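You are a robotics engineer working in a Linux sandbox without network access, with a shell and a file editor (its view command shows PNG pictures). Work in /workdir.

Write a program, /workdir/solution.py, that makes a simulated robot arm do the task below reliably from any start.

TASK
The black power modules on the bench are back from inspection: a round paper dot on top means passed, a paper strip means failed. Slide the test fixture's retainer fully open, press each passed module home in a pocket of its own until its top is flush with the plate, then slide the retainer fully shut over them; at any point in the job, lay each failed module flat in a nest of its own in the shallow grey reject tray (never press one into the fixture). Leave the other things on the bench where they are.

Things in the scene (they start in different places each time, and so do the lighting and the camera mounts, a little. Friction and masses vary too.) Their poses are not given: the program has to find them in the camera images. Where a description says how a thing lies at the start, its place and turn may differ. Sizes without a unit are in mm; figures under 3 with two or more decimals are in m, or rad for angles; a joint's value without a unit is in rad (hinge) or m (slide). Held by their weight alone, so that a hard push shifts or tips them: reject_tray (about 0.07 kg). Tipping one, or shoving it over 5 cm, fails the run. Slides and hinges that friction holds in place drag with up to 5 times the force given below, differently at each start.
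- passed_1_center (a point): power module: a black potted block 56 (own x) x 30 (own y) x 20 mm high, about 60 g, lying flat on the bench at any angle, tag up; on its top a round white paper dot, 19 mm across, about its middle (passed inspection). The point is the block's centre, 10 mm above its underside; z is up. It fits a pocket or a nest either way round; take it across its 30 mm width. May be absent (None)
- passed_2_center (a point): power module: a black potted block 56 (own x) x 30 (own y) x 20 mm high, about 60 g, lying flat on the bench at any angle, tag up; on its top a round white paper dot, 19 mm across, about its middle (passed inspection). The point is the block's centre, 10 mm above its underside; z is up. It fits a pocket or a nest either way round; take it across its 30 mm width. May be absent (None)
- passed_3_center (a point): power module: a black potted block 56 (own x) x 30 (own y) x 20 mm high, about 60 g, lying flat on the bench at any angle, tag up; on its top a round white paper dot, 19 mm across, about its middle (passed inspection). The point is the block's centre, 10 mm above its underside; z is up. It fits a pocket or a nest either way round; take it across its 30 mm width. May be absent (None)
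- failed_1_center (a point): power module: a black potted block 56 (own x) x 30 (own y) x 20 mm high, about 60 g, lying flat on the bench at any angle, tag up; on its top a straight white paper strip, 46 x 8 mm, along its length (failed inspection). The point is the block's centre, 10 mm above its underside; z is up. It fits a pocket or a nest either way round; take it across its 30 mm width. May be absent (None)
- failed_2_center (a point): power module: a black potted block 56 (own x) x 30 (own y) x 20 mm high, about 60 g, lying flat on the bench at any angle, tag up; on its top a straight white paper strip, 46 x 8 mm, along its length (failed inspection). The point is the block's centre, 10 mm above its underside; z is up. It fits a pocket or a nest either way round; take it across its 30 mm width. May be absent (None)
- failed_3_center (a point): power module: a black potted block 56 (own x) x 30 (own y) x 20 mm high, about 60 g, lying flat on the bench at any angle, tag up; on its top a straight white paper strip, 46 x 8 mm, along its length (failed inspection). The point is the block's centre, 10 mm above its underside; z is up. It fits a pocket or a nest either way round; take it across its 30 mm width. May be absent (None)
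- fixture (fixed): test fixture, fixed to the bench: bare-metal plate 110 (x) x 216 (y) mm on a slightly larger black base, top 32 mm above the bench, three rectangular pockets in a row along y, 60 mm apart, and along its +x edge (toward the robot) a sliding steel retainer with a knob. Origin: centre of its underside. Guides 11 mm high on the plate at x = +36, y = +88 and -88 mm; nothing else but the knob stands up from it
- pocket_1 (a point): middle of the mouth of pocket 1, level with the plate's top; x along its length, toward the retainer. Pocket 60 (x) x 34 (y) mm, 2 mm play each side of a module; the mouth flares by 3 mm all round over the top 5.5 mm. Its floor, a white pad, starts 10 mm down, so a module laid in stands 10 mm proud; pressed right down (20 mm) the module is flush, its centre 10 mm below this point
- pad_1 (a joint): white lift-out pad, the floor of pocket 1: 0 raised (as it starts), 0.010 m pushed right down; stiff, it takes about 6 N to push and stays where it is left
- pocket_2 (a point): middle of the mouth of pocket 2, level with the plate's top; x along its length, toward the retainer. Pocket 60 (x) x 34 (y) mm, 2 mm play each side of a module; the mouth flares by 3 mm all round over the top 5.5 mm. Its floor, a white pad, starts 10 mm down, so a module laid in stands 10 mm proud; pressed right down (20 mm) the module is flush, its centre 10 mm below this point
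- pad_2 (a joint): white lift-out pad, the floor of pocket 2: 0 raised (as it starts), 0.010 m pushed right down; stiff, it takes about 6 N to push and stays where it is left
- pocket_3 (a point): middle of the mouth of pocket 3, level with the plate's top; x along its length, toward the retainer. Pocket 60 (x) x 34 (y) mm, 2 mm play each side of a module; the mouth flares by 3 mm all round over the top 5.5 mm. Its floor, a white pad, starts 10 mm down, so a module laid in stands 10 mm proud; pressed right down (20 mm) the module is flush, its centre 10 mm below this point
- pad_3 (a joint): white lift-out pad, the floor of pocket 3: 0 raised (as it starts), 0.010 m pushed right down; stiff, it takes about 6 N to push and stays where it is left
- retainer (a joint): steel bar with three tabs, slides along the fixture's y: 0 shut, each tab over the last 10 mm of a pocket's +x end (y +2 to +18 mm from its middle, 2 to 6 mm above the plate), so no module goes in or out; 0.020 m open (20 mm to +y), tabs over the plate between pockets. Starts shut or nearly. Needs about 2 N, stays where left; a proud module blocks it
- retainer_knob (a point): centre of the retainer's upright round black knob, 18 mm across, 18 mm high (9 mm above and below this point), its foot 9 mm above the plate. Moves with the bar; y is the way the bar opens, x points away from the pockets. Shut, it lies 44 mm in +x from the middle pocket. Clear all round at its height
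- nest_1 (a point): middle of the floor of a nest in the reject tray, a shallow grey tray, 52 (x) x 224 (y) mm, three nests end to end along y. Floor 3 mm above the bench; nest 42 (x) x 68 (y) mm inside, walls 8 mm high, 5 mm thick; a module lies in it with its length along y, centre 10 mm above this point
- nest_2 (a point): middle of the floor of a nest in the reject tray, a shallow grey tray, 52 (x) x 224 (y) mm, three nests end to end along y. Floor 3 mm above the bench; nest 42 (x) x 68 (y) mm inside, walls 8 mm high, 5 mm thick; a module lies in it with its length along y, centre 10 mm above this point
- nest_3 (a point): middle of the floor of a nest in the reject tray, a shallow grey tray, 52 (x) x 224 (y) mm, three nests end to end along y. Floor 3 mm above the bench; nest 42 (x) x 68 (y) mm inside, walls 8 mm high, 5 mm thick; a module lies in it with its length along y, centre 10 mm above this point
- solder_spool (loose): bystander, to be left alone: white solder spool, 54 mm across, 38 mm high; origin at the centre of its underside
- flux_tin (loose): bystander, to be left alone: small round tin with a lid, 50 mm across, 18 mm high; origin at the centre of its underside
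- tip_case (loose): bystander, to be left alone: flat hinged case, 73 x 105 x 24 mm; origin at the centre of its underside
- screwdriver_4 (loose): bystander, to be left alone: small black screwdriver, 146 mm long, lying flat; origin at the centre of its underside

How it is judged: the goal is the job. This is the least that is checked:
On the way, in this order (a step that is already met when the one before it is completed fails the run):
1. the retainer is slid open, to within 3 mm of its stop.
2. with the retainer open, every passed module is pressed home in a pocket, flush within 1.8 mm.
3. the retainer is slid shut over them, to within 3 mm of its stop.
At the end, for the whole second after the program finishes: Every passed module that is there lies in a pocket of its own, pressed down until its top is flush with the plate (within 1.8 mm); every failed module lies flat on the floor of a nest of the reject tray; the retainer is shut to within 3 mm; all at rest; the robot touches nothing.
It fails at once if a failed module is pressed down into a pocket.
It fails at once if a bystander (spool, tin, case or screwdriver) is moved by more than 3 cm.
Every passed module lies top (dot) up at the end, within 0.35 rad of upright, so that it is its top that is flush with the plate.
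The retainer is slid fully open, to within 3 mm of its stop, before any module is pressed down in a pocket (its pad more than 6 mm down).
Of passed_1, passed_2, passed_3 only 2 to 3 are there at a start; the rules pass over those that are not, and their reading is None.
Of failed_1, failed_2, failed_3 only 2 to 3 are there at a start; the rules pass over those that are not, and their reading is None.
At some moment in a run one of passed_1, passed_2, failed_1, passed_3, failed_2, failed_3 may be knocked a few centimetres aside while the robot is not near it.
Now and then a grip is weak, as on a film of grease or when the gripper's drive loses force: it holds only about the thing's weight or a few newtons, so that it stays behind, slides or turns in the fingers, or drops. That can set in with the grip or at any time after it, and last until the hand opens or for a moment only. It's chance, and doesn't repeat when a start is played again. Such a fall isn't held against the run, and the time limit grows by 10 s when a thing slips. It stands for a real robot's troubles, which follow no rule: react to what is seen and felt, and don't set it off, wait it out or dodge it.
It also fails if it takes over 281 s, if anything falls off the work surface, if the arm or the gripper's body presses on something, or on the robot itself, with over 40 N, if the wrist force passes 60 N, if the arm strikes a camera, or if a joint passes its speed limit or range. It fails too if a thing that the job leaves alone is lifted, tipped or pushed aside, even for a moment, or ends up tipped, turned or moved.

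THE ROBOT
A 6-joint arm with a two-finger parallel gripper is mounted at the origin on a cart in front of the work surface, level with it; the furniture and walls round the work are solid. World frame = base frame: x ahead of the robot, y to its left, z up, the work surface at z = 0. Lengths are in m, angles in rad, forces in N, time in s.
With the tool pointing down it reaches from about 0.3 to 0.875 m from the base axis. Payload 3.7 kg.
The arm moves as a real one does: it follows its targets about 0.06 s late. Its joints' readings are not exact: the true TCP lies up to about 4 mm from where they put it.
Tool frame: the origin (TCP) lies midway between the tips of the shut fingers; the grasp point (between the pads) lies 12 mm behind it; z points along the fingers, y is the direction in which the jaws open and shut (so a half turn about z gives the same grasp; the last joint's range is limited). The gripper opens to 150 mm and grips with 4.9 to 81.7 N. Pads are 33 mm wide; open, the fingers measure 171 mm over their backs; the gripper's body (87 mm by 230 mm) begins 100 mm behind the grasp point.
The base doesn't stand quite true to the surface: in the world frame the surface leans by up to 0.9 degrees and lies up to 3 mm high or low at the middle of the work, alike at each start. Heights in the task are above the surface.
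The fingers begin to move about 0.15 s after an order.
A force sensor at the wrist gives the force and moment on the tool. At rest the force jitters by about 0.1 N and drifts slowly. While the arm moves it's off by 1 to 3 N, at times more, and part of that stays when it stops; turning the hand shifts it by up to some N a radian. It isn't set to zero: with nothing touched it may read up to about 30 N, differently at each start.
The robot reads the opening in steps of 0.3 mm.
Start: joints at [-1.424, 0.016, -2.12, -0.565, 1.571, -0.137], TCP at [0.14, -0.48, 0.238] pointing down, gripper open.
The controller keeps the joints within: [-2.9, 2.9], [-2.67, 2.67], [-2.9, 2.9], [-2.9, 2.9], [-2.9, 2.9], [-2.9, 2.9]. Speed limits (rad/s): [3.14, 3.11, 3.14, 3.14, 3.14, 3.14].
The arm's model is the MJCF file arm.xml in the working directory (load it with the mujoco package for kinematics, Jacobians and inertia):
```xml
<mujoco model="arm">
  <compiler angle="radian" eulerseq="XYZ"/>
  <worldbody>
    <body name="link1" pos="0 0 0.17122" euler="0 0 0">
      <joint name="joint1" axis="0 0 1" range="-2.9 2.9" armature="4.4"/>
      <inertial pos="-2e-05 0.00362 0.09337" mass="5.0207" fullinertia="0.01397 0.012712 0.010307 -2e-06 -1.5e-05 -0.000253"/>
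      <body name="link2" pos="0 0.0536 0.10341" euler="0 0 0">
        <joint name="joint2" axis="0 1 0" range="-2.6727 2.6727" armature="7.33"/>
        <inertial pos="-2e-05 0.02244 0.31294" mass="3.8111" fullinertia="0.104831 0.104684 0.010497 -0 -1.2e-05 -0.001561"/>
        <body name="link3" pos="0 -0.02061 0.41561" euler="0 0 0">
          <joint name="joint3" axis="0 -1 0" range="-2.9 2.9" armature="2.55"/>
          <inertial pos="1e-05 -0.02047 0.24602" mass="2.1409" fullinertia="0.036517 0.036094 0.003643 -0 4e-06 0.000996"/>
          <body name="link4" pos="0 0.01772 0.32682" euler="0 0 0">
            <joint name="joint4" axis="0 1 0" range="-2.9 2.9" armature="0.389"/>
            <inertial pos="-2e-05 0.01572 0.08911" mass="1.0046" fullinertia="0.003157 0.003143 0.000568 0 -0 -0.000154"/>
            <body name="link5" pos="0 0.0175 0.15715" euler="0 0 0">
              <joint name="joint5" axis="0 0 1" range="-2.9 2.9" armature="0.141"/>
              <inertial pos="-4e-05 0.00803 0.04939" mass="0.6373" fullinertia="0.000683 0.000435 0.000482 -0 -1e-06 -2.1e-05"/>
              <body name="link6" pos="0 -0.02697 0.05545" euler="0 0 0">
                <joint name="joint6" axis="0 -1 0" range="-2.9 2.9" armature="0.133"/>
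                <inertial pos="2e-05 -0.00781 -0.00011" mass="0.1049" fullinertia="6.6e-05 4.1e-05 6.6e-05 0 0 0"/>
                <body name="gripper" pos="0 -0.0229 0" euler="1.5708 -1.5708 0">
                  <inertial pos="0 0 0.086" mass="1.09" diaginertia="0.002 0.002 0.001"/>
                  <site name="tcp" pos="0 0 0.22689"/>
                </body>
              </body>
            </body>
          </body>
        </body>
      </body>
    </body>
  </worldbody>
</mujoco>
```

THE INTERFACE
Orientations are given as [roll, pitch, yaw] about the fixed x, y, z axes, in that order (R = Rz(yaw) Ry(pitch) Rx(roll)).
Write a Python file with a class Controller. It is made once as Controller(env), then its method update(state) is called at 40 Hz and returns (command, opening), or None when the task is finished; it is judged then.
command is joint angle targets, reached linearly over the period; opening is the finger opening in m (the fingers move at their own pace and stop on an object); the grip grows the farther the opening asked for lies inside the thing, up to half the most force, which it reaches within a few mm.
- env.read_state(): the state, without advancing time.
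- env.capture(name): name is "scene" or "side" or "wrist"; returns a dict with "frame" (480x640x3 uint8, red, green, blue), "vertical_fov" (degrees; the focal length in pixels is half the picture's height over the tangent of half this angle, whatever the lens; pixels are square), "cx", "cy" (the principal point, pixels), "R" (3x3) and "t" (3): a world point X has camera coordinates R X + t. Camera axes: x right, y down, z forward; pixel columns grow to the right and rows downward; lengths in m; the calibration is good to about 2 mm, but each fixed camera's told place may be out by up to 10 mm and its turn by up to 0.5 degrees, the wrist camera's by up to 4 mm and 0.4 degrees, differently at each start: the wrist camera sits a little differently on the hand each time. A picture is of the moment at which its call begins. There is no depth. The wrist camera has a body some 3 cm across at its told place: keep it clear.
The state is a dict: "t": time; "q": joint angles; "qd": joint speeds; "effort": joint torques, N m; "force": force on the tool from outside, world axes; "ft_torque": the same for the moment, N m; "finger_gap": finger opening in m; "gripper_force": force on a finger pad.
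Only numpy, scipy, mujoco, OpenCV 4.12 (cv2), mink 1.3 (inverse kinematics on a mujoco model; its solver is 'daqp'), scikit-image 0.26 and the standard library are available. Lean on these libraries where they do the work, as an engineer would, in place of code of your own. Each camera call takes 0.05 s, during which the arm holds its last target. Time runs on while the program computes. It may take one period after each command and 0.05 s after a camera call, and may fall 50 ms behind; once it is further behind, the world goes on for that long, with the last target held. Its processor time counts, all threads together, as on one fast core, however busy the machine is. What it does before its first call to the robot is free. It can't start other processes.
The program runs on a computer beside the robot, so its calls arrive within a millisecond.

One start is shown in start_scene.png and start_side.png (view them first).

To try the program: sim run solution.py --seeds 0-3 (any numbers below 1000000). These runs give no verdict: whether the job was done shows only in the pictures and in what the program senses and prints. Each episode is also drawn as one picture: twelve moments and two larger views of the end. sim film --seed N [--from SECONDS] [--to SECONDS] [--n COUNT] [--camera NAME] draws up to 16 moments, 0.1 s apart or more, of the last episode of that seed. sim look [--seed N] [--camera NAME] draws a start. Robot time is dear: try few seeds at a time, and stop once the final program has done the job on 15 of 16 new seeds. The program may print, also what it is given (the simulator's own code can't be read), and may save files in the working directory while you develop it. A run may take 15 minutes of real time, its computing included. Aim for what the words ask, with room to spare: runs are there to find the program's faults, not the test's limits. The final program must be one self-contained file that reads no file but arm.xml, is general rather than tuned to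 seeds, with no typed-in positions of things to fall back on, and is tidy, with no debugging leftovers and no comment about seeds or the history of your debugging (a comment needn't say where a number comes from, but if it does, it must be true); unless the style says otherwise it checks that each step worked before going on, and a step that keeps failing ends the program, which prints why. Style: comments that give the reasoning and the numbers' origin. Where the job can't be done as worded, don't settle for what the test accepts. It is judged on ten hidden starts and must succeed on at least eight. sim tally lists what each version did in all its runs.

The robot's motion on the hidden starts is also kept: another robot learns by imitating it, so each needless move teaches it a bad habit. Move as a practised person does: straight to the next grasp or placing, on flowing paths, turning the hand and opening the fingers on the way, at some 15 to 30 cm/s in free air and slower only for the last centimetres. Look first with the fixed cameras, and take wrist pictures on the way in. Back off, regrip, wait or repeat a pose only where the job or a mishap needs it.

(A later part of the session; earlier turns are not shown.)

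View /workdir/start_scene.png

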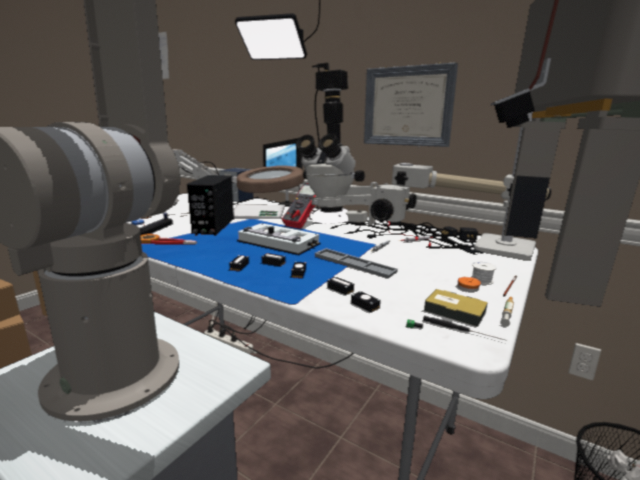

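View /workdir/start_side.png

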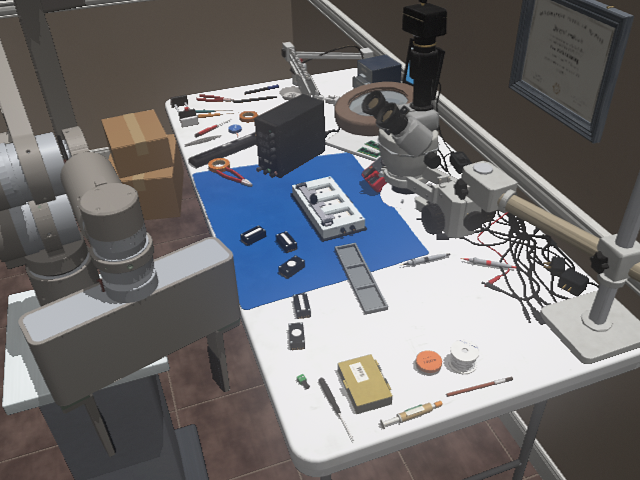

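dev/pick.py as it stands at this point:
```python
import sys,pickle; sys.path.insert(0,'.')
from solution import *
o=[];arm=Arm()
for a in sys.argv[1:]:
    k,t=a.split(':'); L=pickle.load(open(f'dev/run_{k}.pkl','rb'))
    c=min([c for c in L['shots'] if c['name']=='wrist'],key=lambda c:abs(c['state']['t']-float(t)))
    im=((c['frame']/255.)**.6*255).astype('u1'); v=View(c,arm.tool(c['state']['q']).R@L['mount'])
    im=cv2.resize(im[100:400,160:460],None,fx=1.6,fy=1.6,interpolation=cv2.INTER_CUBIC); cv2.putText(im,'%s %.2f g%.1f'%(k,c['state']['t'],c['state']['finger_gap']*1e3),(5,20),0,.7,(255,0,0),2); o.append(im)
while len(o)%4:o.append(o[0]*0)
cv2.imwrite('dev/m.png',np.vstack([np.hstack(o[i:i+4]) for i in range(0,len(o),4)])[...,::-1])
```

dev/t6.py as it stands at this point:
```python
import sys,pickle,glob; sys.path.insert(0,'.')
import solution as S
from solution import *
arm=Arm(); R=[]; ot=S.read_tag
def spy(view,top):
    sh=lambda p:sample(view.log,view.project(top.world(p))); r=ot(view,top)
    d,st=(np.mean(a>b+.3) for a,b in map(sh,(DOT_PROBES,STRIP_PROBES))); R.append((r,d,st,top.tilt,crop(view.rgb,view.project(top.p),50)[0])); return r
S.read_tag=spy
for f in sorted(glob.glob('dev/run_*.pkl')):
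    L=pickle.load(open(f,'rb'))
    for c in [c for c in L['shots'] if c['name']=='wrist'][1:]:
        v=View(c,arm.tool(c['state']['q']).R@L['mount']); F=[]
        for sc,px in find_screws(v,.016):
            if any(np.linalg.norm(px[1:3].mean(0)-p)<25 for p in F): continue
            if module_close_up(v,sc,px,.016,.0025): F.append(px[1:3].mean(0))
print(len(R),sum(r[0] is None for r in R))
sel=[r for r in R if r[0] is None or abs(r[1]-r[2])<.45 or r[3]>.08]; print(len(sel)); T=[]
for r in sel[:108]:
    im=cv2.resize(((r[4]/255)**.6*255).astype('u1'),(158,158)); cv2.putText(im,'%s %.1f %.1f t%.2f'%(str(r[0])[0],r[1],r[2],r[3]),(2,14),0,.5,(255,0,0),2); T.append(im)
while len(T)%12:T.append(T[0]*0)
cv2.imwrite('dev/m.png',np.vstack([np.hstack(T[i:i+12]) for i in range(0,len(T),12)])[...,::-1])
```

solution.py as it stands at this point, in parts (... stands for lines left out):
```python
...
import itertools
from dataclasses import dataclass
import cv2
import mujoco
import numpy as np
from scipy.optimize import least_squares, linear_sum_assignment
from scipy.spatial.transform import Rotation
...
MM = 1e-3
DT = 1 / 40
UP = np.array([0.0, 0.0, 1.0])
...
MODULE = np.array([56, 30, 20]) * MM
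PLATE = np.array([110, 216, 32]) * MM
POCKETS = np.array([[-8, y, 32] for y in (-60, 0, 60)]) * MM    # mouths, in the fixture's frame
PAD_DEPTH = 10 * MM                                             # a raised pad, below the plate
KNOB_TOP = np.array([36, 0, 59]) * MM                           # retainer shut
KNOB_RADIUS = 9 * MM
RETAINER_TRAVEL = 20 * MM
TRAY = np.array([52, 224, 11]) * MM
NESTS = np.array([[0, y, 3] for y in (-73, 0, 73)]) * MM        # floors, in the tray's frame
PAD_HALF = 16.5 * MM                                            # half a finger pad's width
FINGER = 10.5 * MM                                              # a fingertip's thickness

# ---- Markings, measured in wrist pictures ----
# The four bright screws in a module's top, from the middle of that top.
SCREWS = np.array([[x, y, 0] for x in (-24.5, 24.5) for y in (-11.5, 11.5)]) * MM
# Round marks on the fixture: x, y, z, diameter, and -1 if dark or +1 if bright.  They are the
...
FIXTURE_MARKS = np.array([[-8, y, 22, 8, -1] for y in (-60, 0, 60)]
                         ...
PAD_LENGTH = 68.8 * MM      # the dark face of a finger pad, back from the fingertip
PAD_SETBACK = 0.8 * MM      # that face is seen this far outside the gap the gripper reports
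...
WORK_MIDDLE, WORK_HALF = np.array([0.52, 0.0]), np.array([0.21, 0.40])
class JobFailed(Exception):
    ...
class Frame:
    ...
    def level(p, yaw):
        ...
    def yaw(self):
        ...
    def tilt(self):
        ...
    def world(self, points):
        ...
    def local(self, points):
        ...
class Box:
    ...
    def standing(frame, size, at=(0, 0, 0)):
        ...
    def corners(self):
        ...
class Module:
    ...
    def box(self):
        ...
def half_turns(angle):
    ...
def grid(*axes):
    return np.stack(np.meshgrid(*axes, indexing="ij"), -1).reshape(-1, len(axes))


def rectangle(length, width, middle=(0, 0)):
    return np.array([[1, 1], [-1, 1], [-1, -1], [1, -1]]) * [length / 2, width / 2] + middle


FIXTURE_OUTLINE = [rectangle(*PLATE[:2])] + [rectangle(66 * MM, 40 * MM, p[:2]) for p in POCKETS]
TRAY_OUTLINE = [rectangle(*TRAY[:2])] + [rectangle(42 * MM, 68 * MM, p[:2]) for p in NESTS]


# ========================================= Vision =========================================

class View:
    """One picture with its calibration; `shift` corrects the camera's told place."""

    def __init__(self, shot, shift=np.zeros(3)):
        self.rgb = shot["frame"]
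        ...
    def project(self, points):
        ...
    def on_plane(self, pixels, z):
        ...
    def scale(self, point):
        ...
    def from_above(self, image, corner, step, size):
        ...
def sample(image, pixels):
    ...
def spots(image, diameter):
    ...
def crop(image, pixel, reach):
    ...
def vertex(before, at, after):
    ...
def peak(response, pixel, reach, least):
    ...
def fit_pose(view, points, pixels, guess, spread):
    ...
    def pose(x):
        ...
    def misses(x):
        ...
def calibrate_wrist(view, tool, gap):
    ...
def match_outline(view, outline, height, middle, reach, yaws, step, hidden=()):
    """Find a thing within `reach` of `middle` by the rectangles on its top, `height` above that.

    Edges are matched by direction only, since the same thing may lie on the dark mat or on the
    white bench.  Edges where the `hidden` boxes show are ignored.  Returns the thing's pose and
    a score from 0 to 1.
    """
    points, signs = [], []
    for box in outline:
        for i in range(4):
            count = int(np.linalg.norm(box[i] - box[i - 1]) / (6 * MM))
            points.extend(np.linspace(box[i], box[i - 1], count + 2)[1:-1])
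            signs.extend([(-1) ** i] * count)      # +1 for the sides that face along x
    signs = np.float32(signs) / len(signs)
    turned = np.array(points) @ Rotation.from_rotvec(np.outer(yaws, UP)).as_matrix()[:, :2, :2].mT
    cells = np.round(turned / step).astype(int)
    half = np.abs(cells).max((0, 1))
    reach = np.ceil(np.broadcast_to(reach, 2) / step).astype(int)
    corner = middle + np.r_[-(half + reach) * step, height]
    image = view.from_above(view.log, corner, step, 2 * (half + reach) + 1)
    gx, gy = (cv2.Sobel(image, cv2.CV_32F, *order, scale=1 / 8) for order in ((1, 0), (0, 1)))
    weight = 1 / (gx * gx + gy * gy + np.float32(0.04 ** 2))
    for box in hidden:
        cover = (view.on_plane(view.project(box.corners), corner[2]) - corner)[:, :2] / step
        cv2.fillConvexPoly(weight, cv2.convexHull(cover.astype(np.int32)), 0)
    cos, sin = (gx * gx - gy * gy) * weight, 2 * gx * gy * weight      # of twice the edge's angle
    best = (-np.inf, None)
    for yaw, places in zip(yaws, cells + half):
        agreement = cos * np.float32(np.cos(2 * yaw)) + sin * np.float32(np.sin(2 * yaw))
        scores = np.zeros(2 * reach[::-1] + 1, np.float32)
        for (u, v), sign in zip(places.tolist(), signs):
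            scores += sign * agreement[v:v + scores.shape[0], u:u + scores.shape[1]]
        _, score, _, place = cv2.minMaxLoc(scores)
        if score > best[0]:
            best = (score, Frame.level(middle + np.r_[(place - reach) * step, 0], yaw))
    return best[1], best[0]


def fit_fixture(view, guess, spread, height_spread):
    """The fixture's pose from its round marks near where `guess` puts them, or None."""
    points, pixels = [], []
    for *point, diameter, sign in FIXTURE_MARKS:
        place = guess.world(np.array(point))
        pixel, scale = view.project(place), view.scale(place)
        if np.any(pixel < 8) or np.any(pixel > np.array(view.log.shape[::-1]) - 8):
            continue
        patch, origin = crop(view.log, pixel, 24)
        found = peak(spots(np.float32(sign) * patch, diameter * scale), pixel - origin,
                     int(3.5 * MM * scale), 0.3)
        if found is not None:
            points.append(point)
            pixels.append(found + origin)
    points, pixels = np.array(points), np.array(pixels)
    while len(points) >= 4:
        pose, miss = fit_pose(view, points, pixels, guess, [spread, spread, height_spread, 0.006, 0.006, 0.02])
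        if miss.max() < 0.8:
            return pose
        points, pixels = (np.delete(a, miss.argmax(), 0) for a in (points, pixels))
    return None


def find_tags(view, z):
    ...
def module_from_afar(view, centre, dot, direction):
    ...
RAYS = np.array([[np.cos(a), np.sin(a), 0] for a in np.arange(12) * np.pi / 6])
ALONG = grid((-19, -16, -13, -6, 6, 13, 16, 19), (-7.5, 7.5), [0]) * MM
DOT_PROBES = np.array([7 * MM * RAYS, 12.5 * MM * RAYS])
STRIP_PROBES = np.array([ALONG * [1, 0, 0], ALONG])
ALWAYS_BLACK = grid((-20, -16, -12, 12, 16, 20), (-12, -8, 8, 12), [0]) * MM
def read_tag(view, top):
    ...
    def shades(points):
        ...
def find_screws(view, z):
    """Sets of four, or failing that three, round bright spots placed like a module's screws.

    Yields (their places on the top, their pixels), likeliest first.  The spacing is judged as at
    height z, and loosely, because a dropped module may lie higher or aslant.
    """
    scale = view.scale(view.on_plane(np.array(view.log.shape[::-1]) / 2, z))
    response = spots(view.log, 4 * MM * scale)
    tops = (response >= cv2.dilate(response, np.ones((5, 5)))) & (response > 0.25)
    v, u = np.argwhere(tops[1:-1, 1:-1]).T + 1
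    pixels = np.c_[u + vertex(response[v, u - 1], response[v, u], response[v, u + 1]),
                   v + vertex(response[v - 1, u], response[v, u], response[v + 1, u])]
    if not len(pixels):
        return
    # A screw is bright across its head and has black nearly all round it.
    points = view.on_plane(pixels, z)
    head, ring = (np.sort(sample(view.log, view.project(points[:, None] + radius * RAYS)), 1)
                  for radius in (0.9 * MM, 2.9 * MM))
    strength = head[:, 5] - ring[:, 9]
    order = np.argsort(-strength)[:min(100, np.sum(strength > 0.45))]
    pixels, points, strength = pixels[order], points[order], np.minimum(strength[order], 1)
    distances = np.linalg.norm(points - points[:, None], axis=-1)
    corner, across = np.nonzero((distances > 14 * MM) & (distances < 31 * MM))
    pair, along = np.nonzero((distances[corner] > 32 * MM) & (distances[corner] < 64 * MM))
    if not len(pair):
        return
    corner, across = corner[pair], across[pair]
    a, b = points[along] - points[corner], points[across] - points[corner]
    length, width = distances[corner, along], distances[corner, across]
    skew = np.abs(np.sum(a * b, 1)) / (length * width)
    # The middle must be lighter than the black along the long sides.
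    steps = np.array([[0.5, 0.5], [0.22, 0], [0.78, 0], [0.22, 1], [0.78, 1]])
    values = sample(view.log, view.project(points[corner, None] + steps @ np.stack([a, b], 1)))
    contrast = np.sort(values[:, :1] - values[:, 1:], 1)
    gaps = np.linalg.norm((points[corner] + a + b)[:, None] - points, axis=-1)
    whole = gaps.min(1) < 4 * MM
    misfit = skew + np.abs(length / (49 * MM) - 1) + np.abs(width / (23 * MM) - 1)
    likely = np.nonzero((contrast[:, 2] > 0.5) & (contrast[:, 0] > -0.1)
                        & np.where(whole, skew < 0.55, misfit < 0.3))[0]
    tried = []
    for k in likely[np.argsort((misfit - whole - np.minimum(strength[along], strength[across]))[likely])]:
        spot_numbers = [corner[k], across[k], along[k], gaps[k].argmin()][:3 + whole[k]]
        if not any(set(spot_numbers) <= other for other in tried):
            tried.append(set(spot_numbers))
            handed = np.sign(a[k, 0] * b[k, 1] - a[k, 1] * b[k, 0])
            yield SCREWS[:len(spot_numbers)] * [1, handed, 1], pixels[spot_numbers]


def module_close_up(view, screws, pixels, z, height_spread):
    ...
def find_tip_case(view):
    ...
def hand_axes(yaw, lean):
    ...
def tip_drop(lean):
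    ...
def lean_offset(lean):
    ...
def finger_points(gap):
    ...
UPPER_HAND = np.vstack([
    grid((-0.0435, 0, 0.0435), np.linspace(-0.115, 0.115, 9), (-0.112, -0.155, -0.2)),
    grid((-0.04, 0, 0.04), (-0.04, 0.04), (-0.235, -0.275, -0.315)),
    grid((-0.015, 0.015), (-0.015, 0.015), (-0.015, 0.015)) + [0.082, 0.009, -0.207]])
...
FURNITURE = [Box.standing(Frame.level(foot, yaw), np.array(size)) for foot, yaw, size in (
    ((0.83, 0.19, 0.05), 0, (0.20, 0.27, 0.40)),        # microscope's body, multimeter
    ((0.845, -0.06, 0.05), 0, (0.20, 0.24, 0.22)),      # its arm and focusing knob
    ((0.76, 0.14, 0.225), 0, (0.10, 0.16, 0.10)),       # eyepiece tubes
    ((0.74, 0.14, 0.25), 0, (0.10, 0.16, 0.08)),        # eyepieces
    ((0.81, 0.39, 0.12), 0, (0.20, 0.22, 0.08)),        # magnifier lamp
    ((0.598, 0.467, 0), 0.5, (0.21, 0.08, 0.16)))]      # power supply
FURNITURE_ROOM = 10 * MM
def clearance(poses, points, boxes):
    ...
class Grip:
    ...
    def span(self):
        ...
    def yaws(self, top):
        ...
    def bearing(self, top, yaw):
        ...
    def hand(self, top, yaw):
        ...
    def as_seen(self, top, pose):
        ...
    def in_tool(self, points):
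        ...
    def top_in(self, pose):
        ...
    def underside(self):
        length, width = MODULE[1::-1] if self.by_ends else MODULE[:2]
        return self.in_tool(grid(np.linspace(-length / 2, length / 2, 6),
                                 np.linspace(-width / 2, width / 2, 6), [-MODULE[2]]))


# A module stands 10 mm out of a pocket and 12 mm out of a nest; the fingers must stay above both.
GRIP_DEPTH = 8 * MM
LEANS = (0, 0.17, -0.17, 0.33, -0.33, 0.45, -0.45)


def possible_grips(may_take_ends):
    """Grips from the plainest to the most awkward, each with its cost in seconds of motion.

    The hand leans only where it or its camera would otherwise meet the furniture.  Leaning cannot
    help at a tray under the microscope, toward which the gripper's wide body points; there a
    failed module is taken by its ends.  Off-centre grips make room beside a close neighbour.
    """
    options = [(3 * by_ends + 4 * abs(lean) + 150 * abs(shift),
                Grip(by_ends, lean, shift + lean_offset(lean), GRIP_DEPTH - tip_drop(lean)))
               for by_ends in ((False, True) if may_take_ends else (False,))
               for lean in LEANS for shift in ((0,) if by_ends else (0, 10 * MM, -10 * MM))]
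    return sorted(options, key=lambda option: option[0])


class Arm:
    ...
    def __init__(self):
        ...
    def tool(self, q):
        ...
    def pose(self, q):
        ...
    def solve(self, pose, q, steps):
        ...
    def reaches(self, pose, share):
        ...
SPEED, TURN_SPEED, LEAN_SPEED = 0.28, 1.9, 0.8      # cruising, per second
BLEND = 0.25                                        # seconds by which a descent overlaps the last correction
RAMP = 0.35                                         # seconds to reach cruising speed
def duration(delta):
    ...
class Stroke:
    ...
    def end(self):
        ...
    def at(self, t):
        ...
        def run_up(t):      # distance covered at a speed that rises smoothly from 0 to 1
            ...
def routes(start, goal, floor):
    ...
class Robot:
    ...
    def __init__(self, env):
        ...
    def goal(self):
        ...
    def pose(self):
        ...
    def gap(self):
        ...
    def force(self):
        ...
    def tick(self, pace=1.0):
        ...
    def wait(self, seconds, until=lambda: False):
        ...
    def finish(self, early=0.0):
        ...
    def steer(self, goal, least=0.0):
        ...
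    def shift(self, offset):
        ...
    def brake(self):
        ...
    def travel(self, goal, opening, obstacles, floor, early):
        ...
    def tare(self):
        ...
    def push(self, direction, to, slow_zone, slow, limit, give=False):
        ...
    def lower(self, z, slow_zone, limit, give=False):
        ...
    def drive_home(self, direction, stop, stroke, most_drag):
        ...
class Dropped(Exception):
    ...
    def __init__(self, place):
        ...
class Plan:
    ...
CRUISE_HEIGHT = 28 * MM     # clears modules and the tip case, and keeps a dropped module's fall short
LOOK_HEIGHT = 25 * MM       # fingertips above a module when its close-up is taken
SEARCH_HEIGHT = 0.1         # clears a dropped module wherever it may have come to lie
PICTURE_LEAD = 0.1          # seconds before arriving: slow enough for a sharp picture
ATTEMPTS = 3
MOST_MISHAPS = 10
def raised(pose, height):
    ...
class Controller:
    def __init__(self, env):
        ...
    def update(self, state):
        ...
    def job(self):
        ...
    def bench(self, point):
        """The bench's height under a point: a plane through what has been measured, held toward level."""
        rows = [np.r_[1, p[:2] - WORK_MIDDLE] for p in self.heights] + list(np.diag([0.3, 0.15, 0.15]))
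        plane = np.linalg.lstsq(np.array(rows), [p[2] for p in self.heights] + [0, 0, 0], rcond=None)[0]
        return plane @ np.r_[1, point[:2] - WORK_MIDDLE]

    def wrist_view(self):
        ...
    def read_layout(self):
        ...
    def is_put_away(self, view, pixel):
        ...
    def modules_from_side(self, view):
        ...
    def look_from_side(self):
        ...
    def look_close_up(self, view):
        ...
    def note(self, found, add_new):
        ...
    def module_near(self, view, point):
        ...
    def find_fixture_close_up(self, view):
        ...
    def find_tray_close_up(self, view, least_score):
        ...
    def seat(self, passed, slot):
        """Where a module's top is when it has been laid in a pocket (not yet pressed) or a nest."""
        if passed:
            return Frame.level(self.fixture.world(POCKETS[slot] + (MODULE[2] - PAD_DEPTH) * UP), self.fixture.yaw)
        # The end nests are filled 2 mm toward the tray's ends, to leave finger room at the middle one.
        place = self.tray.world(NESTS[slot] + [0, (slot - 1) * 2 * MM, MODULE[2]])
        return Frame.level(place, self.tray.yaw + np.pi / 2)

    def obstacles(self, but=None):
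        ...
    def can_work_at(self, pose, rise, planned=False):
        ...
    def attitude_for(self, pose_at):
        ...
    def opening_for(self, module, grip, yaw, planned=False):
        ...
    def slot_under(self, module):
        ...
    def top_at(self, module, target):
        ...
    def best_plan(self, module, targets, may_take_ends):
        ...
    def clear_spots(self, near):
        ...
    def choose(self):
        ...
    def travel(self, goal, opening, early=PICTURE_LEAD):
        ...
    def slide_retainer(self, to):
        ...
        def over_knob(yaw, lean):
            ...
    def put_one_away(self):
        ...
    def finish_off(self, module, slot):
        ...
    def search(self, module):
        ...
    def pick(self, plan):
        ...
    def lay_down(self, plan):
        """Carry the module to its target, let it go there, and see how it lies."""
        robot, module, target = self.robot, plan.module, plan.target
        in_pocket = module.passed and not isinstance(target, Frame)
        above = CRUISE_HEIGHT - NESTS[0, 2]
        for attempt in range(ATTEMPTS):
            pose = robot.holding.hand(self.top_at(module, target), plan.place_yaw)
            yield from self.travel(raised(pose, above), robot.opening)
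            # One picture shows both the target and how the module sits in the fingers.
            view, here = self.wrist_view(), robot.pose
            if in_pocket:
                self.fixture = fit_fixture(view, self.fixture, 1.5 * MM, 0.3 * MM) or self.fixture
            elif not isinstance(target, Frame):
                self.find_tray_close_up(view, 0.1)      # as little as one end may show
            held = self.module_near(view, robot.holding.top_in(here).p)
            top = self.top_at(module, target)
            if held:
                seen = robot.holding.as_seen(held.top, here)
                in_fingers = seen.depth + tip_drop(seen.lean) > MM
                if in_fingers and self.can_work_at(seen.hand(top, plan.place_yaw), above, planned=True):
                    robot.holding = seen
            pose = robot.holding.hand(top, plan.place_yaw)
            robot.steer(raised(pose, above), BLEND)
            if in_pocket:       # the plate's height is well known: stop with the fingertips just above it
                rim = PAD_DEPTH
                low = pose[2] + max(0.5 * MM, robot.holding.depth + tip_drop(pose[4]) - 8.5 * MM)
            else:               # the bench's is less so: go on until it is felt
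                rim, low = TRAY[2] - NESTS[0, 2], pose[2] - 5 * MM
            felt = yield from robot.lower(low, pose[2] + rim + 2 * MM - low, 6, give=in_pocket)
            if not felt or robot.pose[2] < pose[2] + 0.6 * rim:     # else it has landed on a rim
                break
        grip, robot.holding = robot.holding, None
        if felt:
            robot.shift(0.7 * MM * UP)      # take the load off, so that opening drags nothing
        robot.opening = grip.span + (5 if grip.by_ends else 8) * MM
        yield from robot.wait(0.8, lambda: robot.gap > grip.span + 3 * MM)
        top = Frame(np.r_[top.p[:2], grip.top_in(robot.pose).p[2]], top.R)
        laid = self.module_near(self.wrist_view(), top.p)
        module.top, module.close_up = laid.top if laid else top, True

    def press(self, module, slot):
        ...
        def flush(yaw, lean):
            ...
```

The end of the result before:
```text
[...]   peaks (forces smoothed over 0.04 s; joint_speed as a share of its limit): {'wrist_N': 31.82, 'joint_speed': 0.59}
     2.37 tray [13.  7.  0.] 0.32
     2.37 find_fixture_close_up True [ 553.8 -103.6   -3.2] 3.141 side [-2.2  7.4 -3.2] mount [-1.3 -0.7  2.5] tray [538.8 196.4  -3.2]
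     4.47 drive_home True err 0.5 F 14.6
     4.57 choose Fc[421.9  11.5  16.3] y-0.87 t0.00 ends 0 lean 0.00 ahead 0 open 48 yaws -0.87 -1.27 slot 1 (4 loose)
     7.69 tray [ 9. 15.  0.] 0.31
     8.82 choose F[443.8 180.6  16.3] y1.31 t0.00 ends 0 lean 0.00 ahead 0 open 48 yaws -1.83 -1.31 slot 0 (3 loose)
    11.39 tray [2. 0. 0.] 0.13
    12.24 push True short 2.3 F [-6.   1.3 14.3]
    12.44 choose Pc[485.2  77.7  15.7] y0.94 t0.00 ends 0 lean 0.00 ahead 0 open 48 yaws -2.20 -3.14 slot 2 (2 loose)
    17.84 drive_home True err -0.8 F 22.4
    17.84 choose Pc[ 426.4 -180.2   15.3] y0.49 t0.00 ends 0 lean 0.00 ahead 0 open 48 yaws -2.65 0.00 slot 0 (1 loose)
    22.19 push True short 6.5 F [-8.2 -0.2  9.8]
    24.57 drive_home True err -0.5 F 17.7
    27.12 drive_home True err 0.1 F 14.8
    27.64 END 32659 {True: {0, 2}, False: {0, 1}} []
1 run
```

```bash
cd /workdir; cat > dev/pick.py <<'E'
import sys,pickle; sys.path.insert(0,'.')
from solution import *
o=[];arm=Arm()
for a in sys.argv[1:]:
    k,t=a.split(':'); L=pickle.load(open(f'dev/run_{k}.pkl','rb'))
    c=min([c for c in L['shots'] if c['name']=='wrist'],key=lambda c:abs(c['state']['t']-float(t)))
    im=((c['frame']/255.)**.6*255).astype('u1'); v=View(c,arm.tool(c['state']['q']).R@L['mount'])
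    im=cv2.resize(im[100:400,160:460],None,fx=2.1,fy=2.1,interpolation=cv2.INTER_CUBIC); cv2.putText(im,'%s %.2f g%.1f'%(k,c['state']['t'],c['state']['finger_gap']*1e3),(5,20),0,.7,(255,0,0),2)
    for fr,O,h in((Frame(*L['tray']),TRAY_OUTLINE,.011),(Frame(*L['fix']),FIXTURE_OUTLINE,.032)):
        for r in O: cv2.polylines(im,[((v.project(fr.world(np.c_[r,np.full(4,h)]))-[160,100]+.26)*2.1).astype('i4')],True,(255,0,0),1)
    o.append(im)
while len(o)%3:o.append(o[0]*0)
cv2.imwrite('dev/m.png',np.vstack([np.hstack(o[i:i+3]) for i in range(0,len(o),3)])[...,::-1])
E
python dev/pick.py 83428:7.71 83428:10.03 83428:10.7 32659:21.5 62910:24.2 62910:24.5
```

View /workdir/dev/m.png

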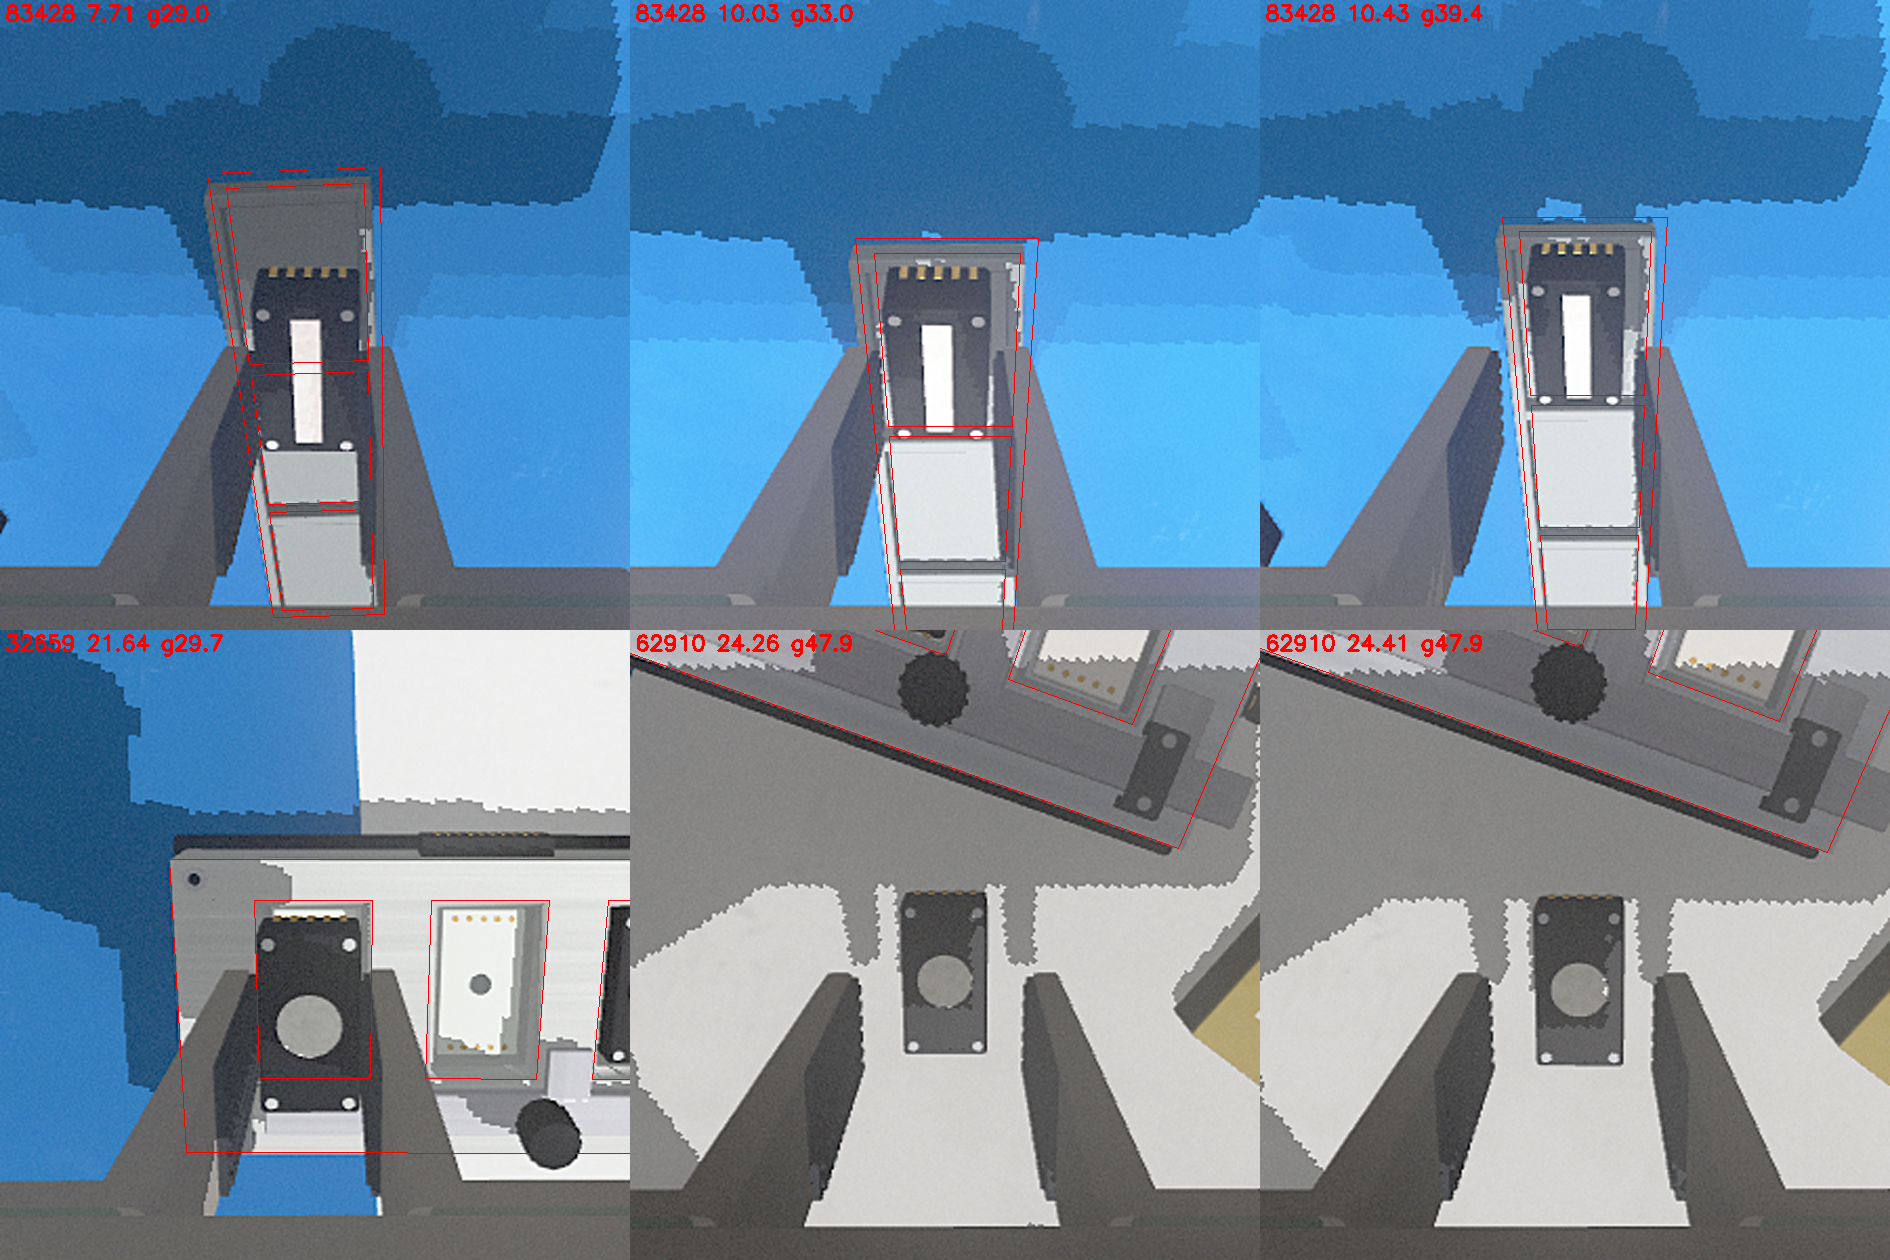

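```bash
cd /workdir; python - <<'E'
s=open('solution.py').read()
def rep(a,b):
    global s
    assert s.count(a)>=1,a
    s=s.replace(a,b)
i=s.index("FIXTURE_OUTLINE = ["); j=s.index("# ========================================= Vision")
s=s[:i]+'''# Rectangles on top of a thing, each with the height of the wall below it whose foot shows as an
# edge too: positive for a wall facing outward, negative for one facing inward.
FIXTURE_OUTLINE = [(rectangle(*PLATE[:2]), 0)] + [(rectangle(66 * MM, 40 * MM, p[:2]), 0) for p in POCKETS]
TRAY_OUTLINE = [(rectangle(*TRAY[:2]), TRAY[2])] + [(rectangle(42 * MM, 68 * MM, p[:2]), -NEST_WALL)
                                                    for p in NESTS]


'''+s[j:]
rep("PAD_HALF = 16.5","NEST_WALL = 8 * MM\nPAD_HALF = 16.5")
rep("rim, low = TRAY[2] - NESTS[0, 2], pose[2] - 5 * MM","rim, low = NEST_WALL, pose[2] - 5 * MM")
rep('''    for box in outline:
        for i in range(4):
            count = int(np.linalg.norm(box[i] - box[i - 1]) / (6 * MM))
            points.extend(np.linspace(box[i], box[i - 1], count + 2)[1:-1])
            signs.extend([(-1) ** i] * count)      # +1 for the sides that face along x
''','''    eye = Frame.level(middle + height * UP, np.mean(yaws)).local(view.eye)
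    for box, wall in outline:
        for i in range(4):
            count = int(np.linalg.norm(box[i] - box[i - 1]) / (6 * MM))
            side = np.linspace(box[i], box[i - 1], count + 2)[1:-1]
            outward = side.mean(0) - box.mean(0)
            foot = (eye[:2] - side) * abs(wall) / (eye[2] + abs(wall))      # as seen in the top's plane
            shows = np.sign(wall) * foot @ outward > 1.5 * step * np.linalg.norm(outward)
            points.extend([*side, *(side + foot)[shows]])
            signs.extend([(-1) ** i] * (count + shows.sum()))       # +1 for sides that face along x
''')
rep("np.diag([0.3, 0.15, 0.15])","np.diag([0.3, 0.1, 0.1])")
rep("LEANS = (0, 0.17, -0.17, 0.33, -0.33, 0.45, -0.45)","# Leaning toward the camera's side slants its view, so less of that is allowed and it costs more.\nLEANS = (0, 0.17, -0.17, 0.33, 0.45)")
rep("4 * abs(lean) + 150","4 * max(lean, -2 * lean) + 150")
rep("(slot - 1) * 2 * MM","(slot - 1) * MM"); rep("filled 2 mm toward","filled 1 mm toward")
rep("(response > 0.25)","(response > 0.18)"); rep("strength > 0.45","strength > 0.33")
rep("int(3.5 * MM * scale), 0.3)","int(4.5 * MM * scale), 0.25)")
rep("fit_fixture(view, self.fixture, 1.5 * MM, 0.3 * MM)","fit_fixture(view, self.fixture, 3 * MM, 0.3 * MM)")
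rep("    while len(points) >= 4:\n","    while len(points) >= (4 if height_spread > MM else 3):\n")
rep('''        for attempt in range(ATTEMPTS):
            pose = robot.holding.hand(self.top_at''','''        # If the module lands on a rim the aim is out, so further tries shift it a little each way.
        for nudge in np.array([[0, 0, 0], [-3, 0, 0], [3, 0, 0], [0, -3, 0], [0, 3, 0]]) * MM:
            pose = robot.holding.hand(self.top_at''')
rep("            pose = robot.holding.hand(top, plan.place_yaw)\n","            pose = robot.holding.hand(Frame(top.world(nudge), top.R), plan.place_yaw)\n")
open('solution.py','w').write(s)
s=open('dev/pick.py').read().replace("for r in O:","for r,_ in O:"); open('dev/pick.py','w').write(s)
E
cat > dev/t8.py <<'E'
import sys,pickle,glob; sys.path.insert(0,'.')
import solution as S
from solution import *
np.set_printoptions(precision=1,suppress=True,linewidth=200)
arm=Arm(); of=S.fit_pose; N=[0]
def spy(v,p,*a): N[0]=len(p); return of(v,p,*a)
S.fit_pose=spy; rng=np.random.default_rng(0)
class R_: pass
for f in sorted(glob.glob('dev/run_*.pkl')):
    L=pickle.load(open(f,'rb')); fx=Frame(*L['fix']); tr=Frame(*L['tray']); o=[]; o2=[]
    W=[c for c in L['shots'] if c['name']=='wrist'][1:]
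    for i,c in enumerate(W[:-1]):
        T=arm.tool(c['state']['q']); v=View(c,T.R@L['mount']); g=c['state']['finger_gap']
        if not(abs(g-.0295)<.001 or abs(g-.0555)<.0015) or i==0: continue
        if np.all(np.abs(fx.local(T.p))[:2]<[.04,.09]):
            N[0]=0; r=fit_fixture(v,fx,.003,.0003); o.append('NONE' if r is None else '%d%s'%(N[0],fx.local(r.p)[:2]*1e3))
        elif np.all(np.abs(tr.local(T.p))[:2]<[.04,.11]) and len(o2)<3:
            C=Controller.__new__(Controller); C.robot=R_(); r=C.robot; r.arm=arm; r.state=c['state']; r.gap=g; r.pose=arm.pose(c['state']['q'])
            r.holding=Grip(g>.04,r.pose[4],lean_offset(r.pose[4]),.008-tip_drop(r.pose[4])); C.tray=tr; C.tray_measured=False
            C.bench=lambda p:-.0042-.009*p[1]; C.find_tray_close_up(v,.0)
            # the module as it then lay, against this measure of the tray
            n=W[i+1]; T2=arm.tool(n['state']['q']); v2=View(n,T2.R@L['mount']); r.state=n['state']; t1=C.tray; r.pose=arm.pose(n['state']['q']); r.gap=n['state']['finger_gap']; C.find_tray_close_up(v2,0)
            y=round(t1.local(T.p)[1]/.073)*.073
            o2.append('%s%s'%(tr.local(t1.world(np.array([0,y,0])))[:2]*1e3-[0,y*1e3],t1.local(C.tray.world(np.array([0,y,0])))[:2]*1e3-[0,y*1e3]))
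    print(f[8:-4],*o,'|',*o2)
E
python dev/t8.py; python dev/t6.py
```

```text
14745 6[0.3 0.1] 7[0. 0.] | [1.1 0.8][ 1.  -0.2] [0.3 2. ][5.1 2.7]
15317 7[1.6 0.2] 7[0.7 0.2] 6[-0. -0.] | [-0.4  2. ][-2.  -0.4] [-0.5  1.8][ 1.2 -0.8]
15945 7[1.5 0.6] 5[-0.  0.] | [ 2.5 -1.4][-1.5  1.6] [ 2.5 -1.4][-1.1 -3.4]
18245 8[-1.2  0.6] 5[-0. -0.] | [ 0.1 -1. ][0. 0.] [ 0.1 -1. ][ 0. -0.]
20990 6[0.6 0.1] 7[-0. -0.] | [ 2.9 -0.9][0. 0.] [0.1 1.1][ 0.1 -1. ] [1. 0.][0. 0.]
23654 6[0.8 0.4] 7[0.4 0.2] 4[0. 0.] | [0. 0.][-1.  -0.3] [0.8 4.1][ 0.3 -5.1]
2610 6[-0.5 -0.1] 6[-1.  -0.3] 4[-0.  0.] | [-2.7 -1.7][0.1 0.2] [-0.1 -0.2][1.  0.2]
32659 7[-3.4  0.3] 5[ 0.1 -0.1] 5[ 0.1 -0. ] | [-1.9  0.5][-1.   0.3] [-2.1  1.1][-0.1  0.3]
38608 6[ 1.1 -0.8] 6[-0.  0.] | [ 2.9 -0.8][-1.  -0.2] [0. 0.][0. 0.] [-1.1  1. ][ 1.3 -0.6]
39023 6[0.9 1.4] 6[-0.  0.] | [-1.  1.][-1.  2.] [-5.8  1.9][-1.8 -0. ] [-0.4  3. ][-1.5 -0.9]
40503 5[ 0.6 -0.2] | [2.2 1.2][-1.5 -0.1]
4075 4[0.8 0.1] 5[-0.7 -0.7] 6[-0.  0.] | [-3.3  8.1][ 1.8 -4.1] [-0.8  4.1][-0. -1.]
42958 7[0. 0.] | [ 0.7 -1. ][-1.8 -0. ] [-1.1 -1. ][-0.  0.]
43018 6[-0.8 -1. ] 7[-0.3 -0.3] 4[-0.  0.] | [-1.  -0.3][1.  0.3] [1.8 0.3][-0.9  0. ] [-1.5  1.6][-0. -0.]
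51792 6[-0. -0.] | [-1.5 -2.7][-1.3  1.9] [-1.9 -2. ][1.5 0.1]
60934 |
62441 8[-0.2 -0.2] 6[ 0.1 -0.1] | [ 0.7 -2.1][13.8  0.6] [ 1.9 -1.2][12.2  9.7] [-0.1 -1. ][-2.2 -2.8]
62910 6[1.2 0.2] 7[0.5 0.1] 4[0. 0.] | [ 1.9 -1.2][-1.1 -0.9] [-0.1 -2.1][1.9 1. ]
66952 5[-0.4 -1.6] 6[-0.  0.] | [-3.2  1.6][-1.  -0.1] [-0.5  1.8][-2.1 -0.3]
67450 6[-0.  0.] | [0.5 1.9][-1.2 -0.7] [-0.2  3.2][0. 0.]
75812 7[0.3 0.2] 7[-0. -0.] | [0. 0.][-0.8  1.2] [-1.5 -1.6][-1.   0.2] [-2.   5.5][-0.4 -2. ]
83428 | [-2.5  2.3][-0.  -3.7] [-2.7 -2.2][-0.6  0.8] [-3.3 -1.4][1.3 0.6]
88867 6[0.1 0.4] 6[0.8 0.4] 5[0. 0.] | [-2.1 -1.9][1.  0.9] [0. 0.][0. 0.]
90251 6[1.3 0.5] 7[0.5 0.2] 4[-0.  0.] | [-1.3 -2.5][0.6 1.3] [-0. -0.][-0.3 -2.2]
91920 6[1.4 0.3] 4[0.8 0.1] 4[0. 0.] | [1.9 1.1][-2.  -0.2] [0.3 1.2][0. 0.]
965 4
41
```

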